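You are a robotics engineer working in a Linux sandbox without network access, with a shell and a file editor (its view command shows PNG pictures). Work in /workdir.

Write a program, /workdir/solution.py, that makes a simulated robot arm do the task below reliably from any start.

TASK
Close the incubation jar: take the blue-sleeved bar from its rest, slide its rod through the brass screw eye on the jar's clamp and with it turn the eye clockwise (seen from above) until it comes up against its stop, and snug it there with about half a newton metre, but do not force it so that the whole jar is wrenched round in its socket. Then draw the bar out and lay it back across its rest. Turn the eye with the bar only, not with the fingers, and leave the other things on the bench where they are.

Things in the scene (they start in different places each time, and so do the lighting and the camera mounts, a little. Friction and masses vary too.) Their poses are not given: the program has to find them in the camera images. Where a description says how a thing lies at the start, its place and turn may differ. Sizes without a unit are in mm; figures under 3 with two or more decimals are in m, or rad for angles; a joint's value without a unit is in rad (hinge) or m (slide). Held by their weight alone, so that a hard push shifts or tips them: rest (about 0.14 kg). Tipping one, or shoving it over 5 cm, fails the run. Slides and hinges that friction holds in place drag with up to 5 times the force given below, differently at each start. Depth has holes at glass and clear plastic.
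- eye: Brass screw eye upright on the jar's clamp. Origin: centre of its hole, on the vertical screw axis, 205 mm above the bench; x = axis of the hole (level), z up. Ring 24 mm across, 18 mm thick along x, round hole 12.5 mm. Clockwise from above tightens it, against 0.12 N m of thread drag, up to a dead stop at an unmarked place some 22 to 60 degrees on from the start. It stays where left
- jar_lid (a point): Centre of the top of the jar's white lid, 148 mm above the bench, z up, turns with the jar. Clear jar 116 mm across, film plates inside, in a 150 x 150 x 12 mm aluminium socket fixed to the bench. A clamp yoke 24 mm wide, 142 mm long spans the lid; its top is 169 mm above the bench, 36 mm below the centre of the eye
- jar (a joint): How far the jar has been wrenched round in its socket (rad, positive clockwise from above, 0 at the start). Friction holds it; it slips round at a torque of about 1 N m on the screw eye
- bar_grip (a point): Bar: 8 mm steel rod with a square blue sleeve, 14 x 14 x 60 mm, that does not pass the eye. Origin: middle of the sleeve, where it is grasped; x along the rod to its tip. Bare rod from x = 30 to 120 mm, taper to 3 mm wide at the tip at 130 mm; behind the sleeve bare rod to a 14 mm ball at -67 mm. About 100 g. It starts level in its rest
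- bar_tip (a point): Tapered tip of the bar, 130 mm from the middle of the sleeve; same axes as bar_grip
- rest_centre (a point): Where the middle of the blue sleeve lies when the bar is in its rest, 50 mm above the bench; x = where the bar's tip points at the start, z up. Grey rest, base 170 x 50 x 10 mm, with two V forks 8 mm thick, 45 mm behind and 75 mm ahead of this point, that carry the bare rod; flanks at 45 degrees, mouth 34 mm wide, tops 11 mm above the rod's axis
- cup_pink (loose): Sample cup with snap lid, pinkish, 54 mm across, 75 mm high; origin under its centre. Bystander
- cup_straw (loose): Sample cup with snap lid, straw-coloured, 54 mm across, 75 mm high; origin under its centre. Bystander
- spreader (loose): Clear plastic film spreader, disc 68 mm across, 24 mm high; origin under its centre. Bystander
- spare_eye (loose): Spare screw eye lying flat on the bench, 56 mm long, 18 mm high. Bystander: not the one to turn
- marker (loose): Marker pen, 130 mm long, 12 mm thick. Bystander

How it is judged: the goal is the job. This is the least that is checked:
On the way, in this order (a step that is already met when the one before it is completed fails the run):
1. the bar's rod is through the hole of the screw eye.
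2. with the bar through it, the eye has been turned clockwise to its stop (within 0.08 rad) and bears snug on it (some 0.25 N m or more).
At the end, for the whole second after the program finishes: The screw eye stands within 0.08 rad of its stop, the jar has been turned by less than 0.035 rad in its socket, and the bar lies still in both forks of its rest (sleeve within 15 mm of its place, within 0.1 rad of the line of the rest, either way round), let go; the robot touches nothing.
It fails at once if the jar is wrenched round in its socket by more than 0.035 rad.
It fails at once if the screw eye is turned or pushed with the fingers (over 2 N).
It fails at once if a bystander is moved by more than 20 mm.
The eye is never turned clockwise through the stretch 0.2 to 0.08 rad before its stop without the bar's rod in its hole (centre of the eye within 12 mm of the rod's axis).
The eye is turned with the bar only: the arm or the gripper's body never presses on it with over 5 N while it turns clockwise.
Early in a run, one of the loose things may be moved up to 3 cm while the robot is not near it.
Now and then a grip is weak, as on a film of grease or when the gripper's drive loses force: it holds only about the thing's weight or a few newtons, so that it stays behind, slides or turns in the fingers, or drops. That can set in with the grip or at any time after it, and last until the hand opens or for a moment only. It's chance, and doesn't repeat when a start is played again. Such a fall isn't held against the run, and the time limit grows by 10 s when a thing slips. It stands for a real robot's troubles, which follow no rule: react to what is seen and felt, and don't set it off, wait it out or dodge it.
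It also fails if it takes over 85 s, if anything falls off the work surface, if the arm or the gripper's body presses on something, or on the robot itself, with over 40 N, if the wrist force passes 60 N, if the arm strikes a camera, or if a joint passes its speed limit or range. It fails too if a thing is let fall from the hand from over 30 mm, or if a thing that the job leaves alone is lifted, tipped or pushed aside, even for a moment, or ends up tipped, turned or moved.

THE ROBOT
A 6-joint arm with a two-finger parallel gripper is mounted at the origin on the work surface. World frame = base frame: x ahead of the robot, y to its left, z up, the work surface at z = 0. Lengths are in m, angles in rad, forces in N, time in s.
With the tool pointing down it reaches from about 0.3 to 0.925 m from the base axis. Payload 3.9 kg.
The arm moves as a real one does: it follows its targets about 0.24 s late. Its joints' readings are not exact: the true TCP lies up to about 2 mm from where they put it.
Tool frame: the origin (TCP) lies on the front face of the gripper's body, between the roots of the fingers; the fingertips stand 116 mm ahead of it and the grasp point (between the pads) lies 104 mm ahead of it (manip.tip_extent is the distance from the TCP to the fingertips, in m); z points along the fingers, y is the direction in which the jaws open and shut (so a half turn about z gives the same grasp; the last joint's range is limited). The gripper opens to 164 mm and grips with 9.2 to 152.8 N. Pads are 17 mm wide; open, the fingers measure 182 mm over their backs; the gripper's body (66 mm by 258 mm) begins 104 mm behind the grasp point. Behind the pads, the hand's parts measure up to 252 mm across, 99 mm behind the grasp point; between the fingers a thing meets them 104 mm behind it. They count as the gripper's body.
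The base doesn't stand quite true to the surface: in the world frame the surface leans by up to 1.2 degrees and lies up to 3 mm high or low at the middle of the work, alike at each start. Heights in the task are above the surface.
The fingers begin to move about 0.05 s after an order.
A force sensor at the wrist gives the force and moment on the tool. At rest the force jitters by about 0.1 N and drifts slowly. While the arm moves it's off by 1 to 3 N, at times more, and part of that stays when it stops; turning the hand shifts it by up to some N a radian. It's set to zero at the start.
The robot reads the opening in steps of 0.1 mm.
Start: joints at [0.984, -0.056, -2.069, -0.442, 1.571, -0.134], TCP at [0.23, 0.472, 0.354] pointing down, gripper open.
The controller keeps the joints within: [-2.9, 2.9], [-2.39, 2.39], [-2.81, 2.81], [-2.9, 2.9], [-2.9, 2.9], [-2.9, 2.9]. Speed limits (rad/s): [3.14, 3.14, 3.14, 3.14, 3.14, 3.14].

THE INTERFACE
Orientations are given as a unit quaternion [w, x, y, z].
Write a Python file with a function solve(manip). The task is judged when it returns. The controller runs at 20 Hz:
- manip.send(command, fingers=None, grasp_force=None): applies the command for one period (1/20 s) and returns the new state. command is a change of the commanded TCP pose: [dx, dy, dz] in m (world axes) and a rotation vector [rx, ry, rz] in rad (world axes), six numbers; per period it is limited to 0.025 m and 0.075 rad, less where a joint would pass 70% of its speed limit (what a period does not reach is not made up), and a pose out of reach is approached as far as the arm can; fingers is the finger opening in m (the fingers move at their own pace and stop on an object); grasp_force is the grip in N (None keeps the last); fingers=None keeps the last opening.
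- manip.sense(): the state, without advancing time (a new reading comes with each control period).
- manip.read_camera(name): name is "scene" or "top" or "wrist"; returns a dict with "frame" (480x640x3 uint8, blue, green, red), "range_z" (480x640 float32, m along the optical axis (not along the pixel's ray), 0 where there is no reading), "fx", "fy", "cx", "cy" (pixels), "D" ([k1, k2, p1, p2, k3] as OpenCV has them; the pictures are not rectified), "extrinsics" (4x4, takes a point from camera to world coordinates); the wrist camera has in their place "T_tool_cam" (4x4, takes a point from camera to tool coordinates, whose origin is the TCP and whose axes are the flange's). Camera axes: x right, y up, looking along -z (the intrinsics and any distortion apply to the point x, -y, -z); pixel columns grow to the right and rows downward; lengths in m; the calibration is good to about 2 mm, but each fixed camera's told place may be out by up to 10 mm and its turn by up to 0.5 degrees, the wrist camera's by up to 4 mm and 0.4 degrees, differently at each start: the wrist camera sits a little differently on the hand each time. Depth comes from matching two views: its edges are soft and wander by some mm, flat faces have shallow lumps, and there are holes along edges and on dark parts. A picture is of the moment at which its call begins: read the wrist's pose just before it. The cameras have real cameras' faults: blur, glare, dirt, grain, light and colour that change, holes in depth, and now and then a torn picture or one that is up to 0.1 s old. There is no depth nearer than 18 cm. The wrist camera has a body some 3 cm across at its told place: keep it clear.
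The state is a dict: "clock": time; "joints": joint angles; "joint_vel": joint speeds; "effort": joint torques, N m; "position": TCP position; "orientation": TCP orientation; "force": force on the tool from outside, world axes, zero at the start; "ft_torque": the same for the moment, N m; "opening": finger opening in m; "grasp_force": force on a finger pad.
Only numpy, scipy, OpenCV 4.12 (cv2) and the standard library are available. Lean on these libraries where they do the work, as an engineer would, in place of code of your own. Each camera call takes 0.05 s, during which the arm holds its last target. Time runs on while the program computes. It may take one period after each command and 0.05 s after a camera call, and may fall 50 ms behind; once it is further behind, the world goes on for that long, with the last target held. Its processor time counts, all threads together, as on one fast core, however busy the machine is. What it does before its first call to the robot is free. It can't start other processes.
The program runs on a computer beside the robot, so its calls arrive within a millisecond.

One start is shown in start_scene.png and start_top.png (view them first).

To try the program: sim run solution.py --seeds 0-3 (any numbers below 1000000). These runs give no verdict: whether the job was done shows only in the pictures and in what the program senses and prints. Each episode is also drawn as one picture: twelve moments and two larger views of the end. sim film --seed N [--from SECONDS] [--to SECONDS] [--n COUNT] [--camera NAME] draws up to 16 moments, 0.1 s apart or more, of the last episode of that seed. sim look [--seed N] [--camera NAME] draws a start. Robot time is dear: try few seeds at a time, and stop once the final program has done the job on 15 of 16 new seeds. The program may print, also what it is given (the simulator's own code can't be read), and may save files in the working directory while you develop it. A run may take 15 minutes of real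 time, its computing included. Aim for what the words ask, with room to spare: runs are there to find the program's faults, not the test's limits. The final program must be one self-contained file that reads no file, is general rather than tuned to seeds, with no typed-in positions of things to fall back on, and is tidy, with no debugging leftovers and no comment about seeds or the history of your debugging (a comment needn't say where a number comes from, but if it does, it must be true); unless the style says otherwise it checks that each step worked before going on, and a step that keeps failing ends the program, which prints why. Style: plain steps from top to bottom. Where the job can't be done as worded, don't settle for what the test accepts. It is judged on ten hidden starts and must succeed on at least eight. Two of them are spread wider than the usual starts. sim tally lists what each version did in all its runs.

View /workdir/start_scene.png

View /workdir/start_top.png

```bash
cd /workdir; ls -la; sim --help; sim run --help; sim film --help; sim look --help; nproc; python3 -V
```

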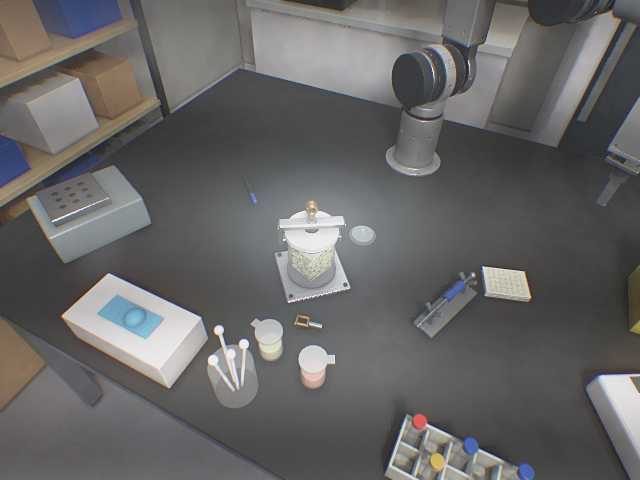

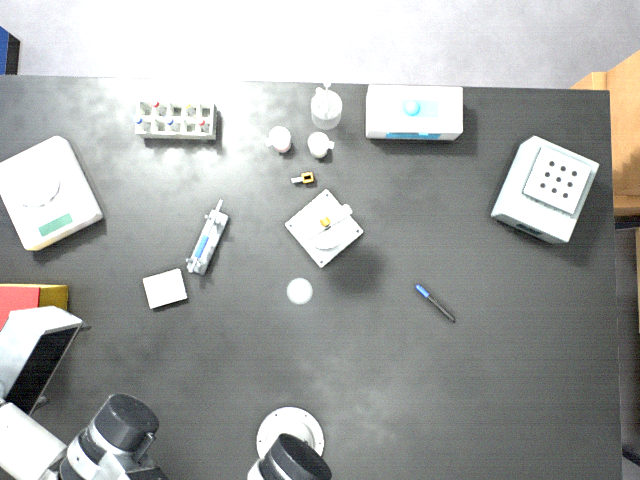

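```text
total 872
drwxr-xr-x  3 agent agent   4096 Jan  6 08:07 .
drwxr-xr-x 23 root  root    4096 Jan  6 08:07 ..
drwxr-xr-x  2 agent agent   4096 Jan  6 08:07 pics
-rw-r--r--  1 agent agent 399958 Jan  1  1970 start_scene.png
-rw-r--r--  1 agent agent 477504 Jan  1  1970 start_top.png
usage: sim [-h] {run,look,film,tally} ...

positional arguments:
  {run,look,film,tally}

options:
  -h, --help            show this help message and exit
usage: sim run [-h] [--seeds SEEDS] [--film] program

positional arguments:
  program

options:
  -h, --help     show this help message and exit
  --seeds SEEDS
  --film
usage: sim film [-h] [--seed SEED] [--from START] [--to STOP] [--n N]
                [--camera CAMERA]

options:
  -h, --help       show this help message and exit
  --seed SEED
  --from START
  --to STOP
  --n N
  --camera CAMERA
usage: sim look [-h] [--seed SEED] [--camera CAMERA]

options:
  -h, --help       show this help message and exit
  --seed SEED
  --camera CAMERA
4
Python 3.13.15
```

```bash
cd /workdir; for s in 1 2 3 4 5 6; do sim look --seed $s --camera top; done; sim look --seed 1 --camera wrist; ls pics; sim tally; python3 -c "import cv2,scipy,numpy;print(cv2.__version__,scipy.__version__,numpy.__version__)"; python3 -c "import matplotlib"
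```

```text
picture: /workdir/pics/look_1.png
picture: /workdir/pics/look_2.png
picture: /workdir/pics/look_3.png
picture: /workdir/pics/look_4.png
picture: /workdir/pics/look_5.png
picture: /workdir/pics/look_6.png
picture: /workdir/pics/look_7.png
look_1.png
look_2.png
look_3.png
look_4.png
look_5.png
look_6.png
look_7.png
no runs yet
4.12.0 1.16.1 2.3.5
Traceback (most recent call last):
  File "<string>", line 1, in <module>
    import matplotlib
ModuleNotFoundError: No module named 'matplotlib'
```

```bash
cd /workdir; python3 -c "
import cv2,numpy as np
I=[cv2.imread(f'pics/look_{i}.png') for i in range(1,8)]
print([i.shape for i in I])
cv2.imwrite('m.png',np.vstack([np.hstack(I[0:3]),np.hstack(I[3:6])]))"
```

View /workdir/m.png

View /workdir/pics/look_7.png

```text
[(480, 640, 3), (480, 640, 3), (480, 640, 3), (480, 640, 3), (480, 640, 3), (480, 640, 3), (480, 640, 3)]
```

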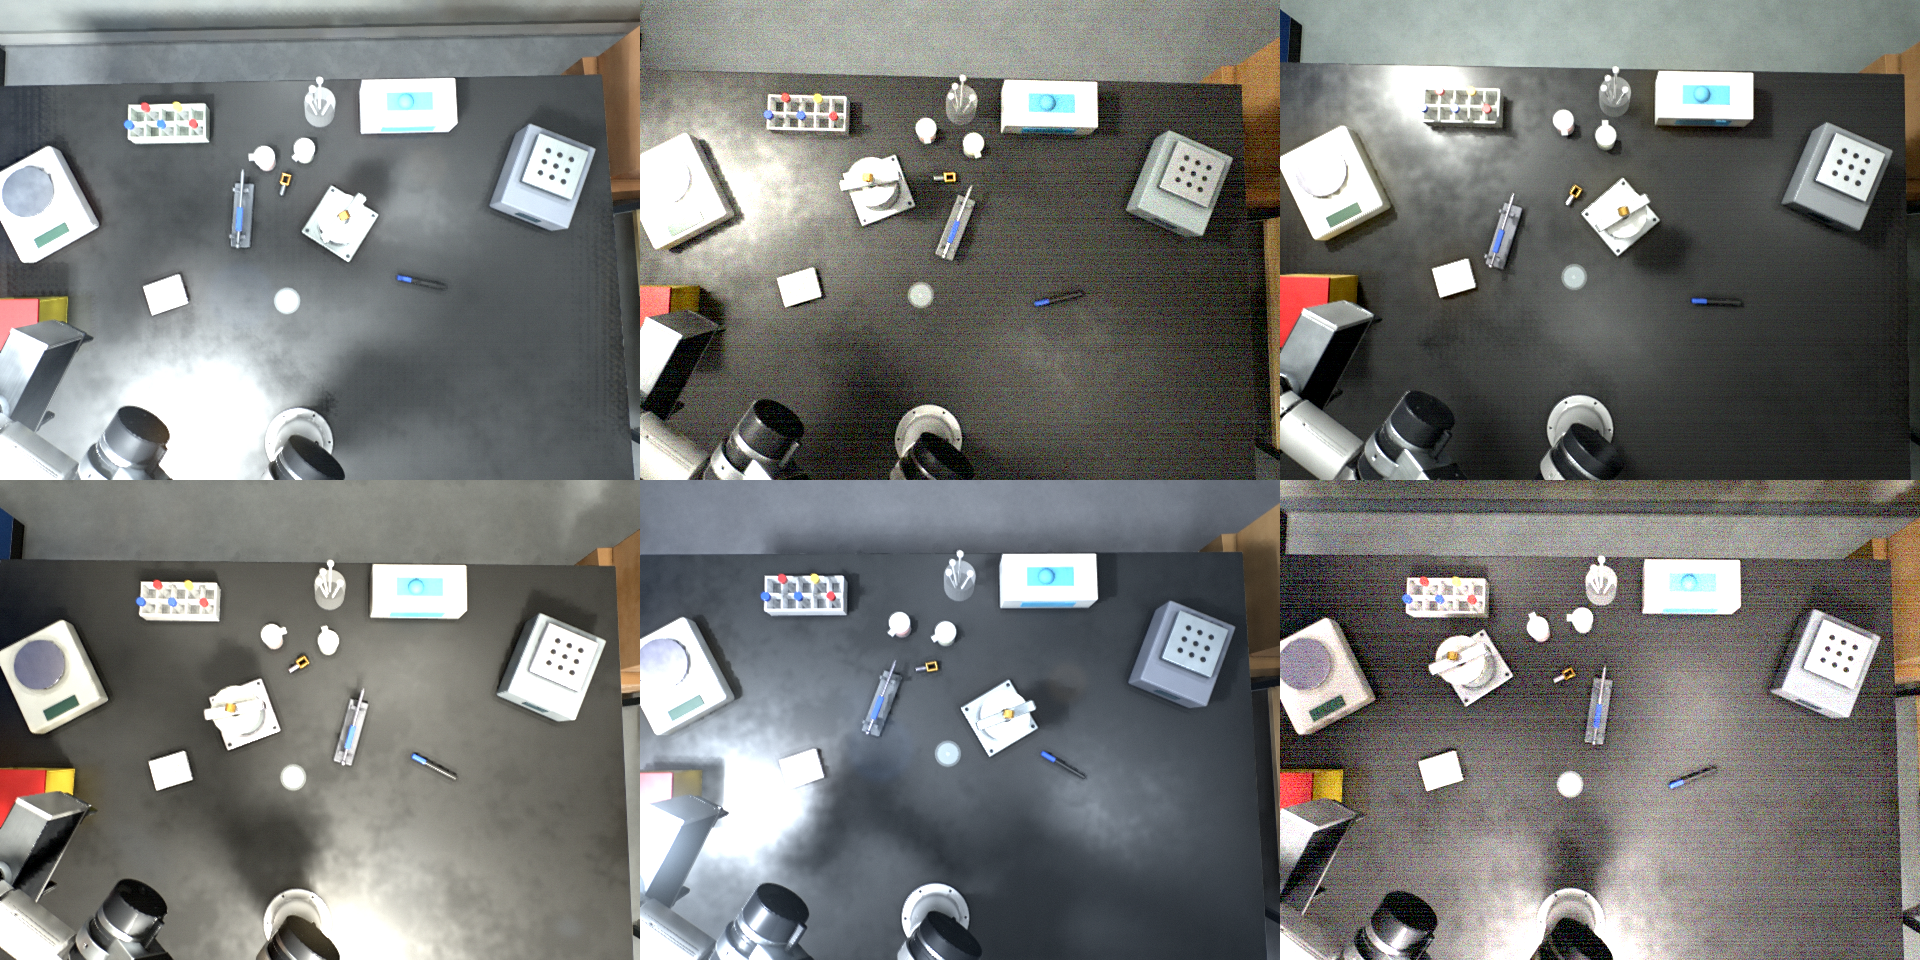

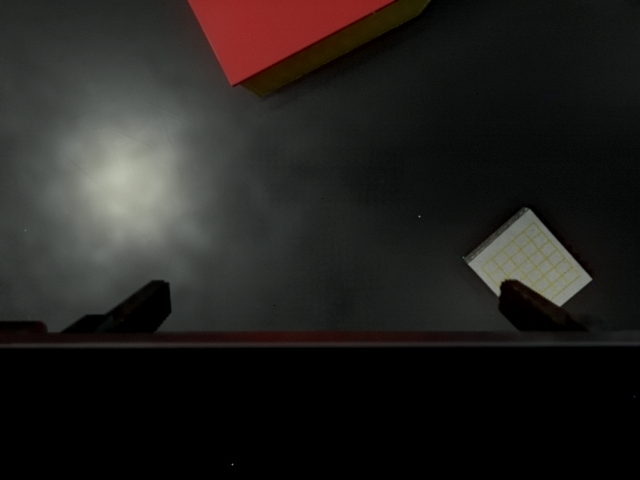

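```bash
cd /workdir; mkdir -p d; cat > p0.py <<'E'
import numpy as np,pickle,time
def solve(m):
    np.set_printoptions(precision=4,suppress=True)
    s=m.sense();print(s,m.tip_extent,[a for a in dir(m) if a[0]!='_'])
    o={}
    for c in ['top','scene','wrist']:
        r=m.read_camera(c);o[c]=r
        print(c,{k:v for k,v in r.items() if k not in('frame','range_z')})
    o['s']=s
    pickle.dump(o,open('d/p0_%d.pkl'%(time.time()*1000%1e8),'wb'))
E
sim run p0.py --seeds 1-2; ls d pics
```

```text
seed 1: ran (1.45 s)
  peaks (forces smoothed over 0.04 s; joint_speed as a share of its limit): {'wrist_N': 0.03, 'joint_speed': 0.0}
  printed:
    {'clock': 0.0, 'joints': array([ 0.9838, -0.056 , -2.0695, -0.4414,  1.5708, -0.1342]), 'joint_vel': array([-0.0001,  0.0001, -0.0002,  0.0001,  0.0009,  0.0006]), 'effort': array([ -0.2913, -26.4681,  29.6258,  -7.8278,   0.0214,   0.0222]), 'position': array([0.2295, 0.4719, 0.3536]), 'orientation': array([ 0.0003,  0.8478,  0.5303, -0.0006]), 'force': array([0., 0., 0.]), 'ft_torque': array([0.0126, 0.0084, 0.0047]), 'grasp_force': 0.0, 'opening': 0.164079} 0.1157 ['MotionError', 'read_camera', 'send', 'sense', 'tip_extent']
    top {'fx': 489.59, 'fy': 489.59, 'cx': 316.41, 'cy': 217.19, 'D': array([0., 0., 0., 0., 0.]), 'extrinsics': array([[-0.02  ,  0.9963, -0.0839,  0.4571],
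           [-0.9998, -0.0203, -0.0026, -0.045 ],
           [-0.0042,  0.0838,  0.9965,  1.2925],
           [ 0.    ,  0.    ,  0.    ,  1.    ]])}
    scene {'fx': 412.50666666666666, 'fy': 412.50666666666666, 'cx': 319.5, 'cy': 239.5, 'D': array([-0.,  0.,  0.,  0.,  0.]), 'extrinsics': array([[-0.4082, -0.6393,  0.6516,  1.1145],
           [ 0.9128, -0.2954,  0.2821,  0.2067],
           [ 0.0121,  0.7099,  0.7042,  0.7281],
           [ 0.    ,  0.    ,  0.    ,  1.    ]])}
    wrist {'fx': 487.8733333333333, 'fy': 487.8733333333333, 'cx': 320.4866666666667, 'cy': 243.36666666666667, 'D': array([0., 0., 0., 0., 0.]), 'T_tool_cam': array([[ 0.0005,  0.975 ,  0.2224,  0.077 ],
           [ 1.    , -0.0008,  0.0013, -0.0085],
           [ 0.0015,  0.2224, -0.975 , -0.1187],
           [ 0.    ,  0.    ,  0.    ,  1.    ]])}
seed 2: ran (1.45 s)
  peaks (forces smoothed over 0.04 s; joint_speed as a share of its limit): {'wrist_N': 0.03, 'joint_speed': 0.0}
  printed:
    {'clock': 0.0, 'joints': array([ 0.9838, -0.056 , -2.0695, -0.4414,  1.5708, -0.1342]), 'joint_vel': array([-0.0002, -0.0004,  0.0009,  0.0004,  0.0006, -0.0007]), 'effort': array([ -0.2964, -26.489 ,  29.6132,  -7.8318,  -0.0027,  -0.017 ]), 'position': array([0.2295, 0.4719, 0.3536]), 'orientation': array([ 0.0003,  0.8478,  0.5303, -0.0006]), 'force': array([0., 0., 0.]), 'ft_torque': array([-0.0002,  0.0018,  0.0014]), 'grasp_force': 0.0, 'opening': 0.164079} 0.1157 ['MotionError', 'read_camera', 'send', 'sense', 'tip_extent']
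    top {'fx': 489.59, 'fy': 489.59, 'cx': 316.41, 'cy': 217.19, 'D': array([0., 0., 0., 0., 0.]), 'extrinsics': array([[ 0.0142,  0.9966, -0.081 ,  0.4722],
           [-0.9996,  0.0162,  0.0244, -0.0299],
           [ 0.0257,  0.0806,  0.9964,  1.3021],
           [ 0.    ,  0.    ,  0.    ,  1.    ]])}
    scene {'fx': 412.50666666666666, 'fy': 412.50666666666666, 'cx': 319.5, 'cy': 239.5, 'D': array([-0.,  0.,  0.,  0.,  0.]), 'extrinsics': array([[-0.4518, -0.631 ,  0.6307,  1.1282],
           [ 0.8921, -0.3124,  0.3265,  0.2363],
           [-0.0089,  0.7101,  0.704 ,  0.7519],
           [ 0.    ,  0.    ,  0.    ,  1.    ]])}
    wrist {'fx': 487.8733333333333, 'fy': 487.8733333333333, 'cx': 320.4866666666667, 'cy': 243.36666666666667, 'D': array([0., 0., 0., 0., 0.]), 'T_tool_cam': array([[ 0.0005,  0.975 ,  0.2224,  0.077 ],
           [ 1.    , -0.0008,  0.0013, -0.0085],
           [ 0.0015,  0.2224, -0.975 , -0.1187],
           [ 0.    ,  0.    ,  0.    ,  1.    ]])}
2 run
d:
p0_22901166.pkl
p0_22901410.pkl

pics:
look_1.png
look_2.png
look_3.png
look_4.png
look_5.png
look_6.png
look_7.png
```

```bash
cd /workdir; cat > v0.py <<'E'
import pickle,glob,cv2,numpy as np
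rows=[]
for f in sorted(glob.glob('d/p0*')):
    o=pickle.load(open(f,'rb'));row=[]
    for c in['top','scene']:
        r=o[c];z=r['range_z'];v,u=np.mgrid[:480,:640]
        P=np.stack([(u-r['cx'])/r['fx']*z,-(v-r['cy'])/r['fy']*z,-z],-1)@r['extrinsics'][:3,:3].T+r['extrinsics'][:3,3]
        im=cv2.applyColorMap(np.clip((P[...,2]+.02)/.25*255,0,255).astype('u1'),cv2.COLORMAP_TURBO);im[z==0]=0
        sl=np.s_[100:340,170:490] if c=='top' else np.s_[150:390,220:540]
        row+=[cv2.resize(x[sl],None,fx=1.5,fy=1.5) for x in (r['frame'],im)]
    rows.append(np.hstack(row))
cv2.imwrite('m.png',np.vstack(rows))
E
python3 v0.py
```

View /workdir/m.png

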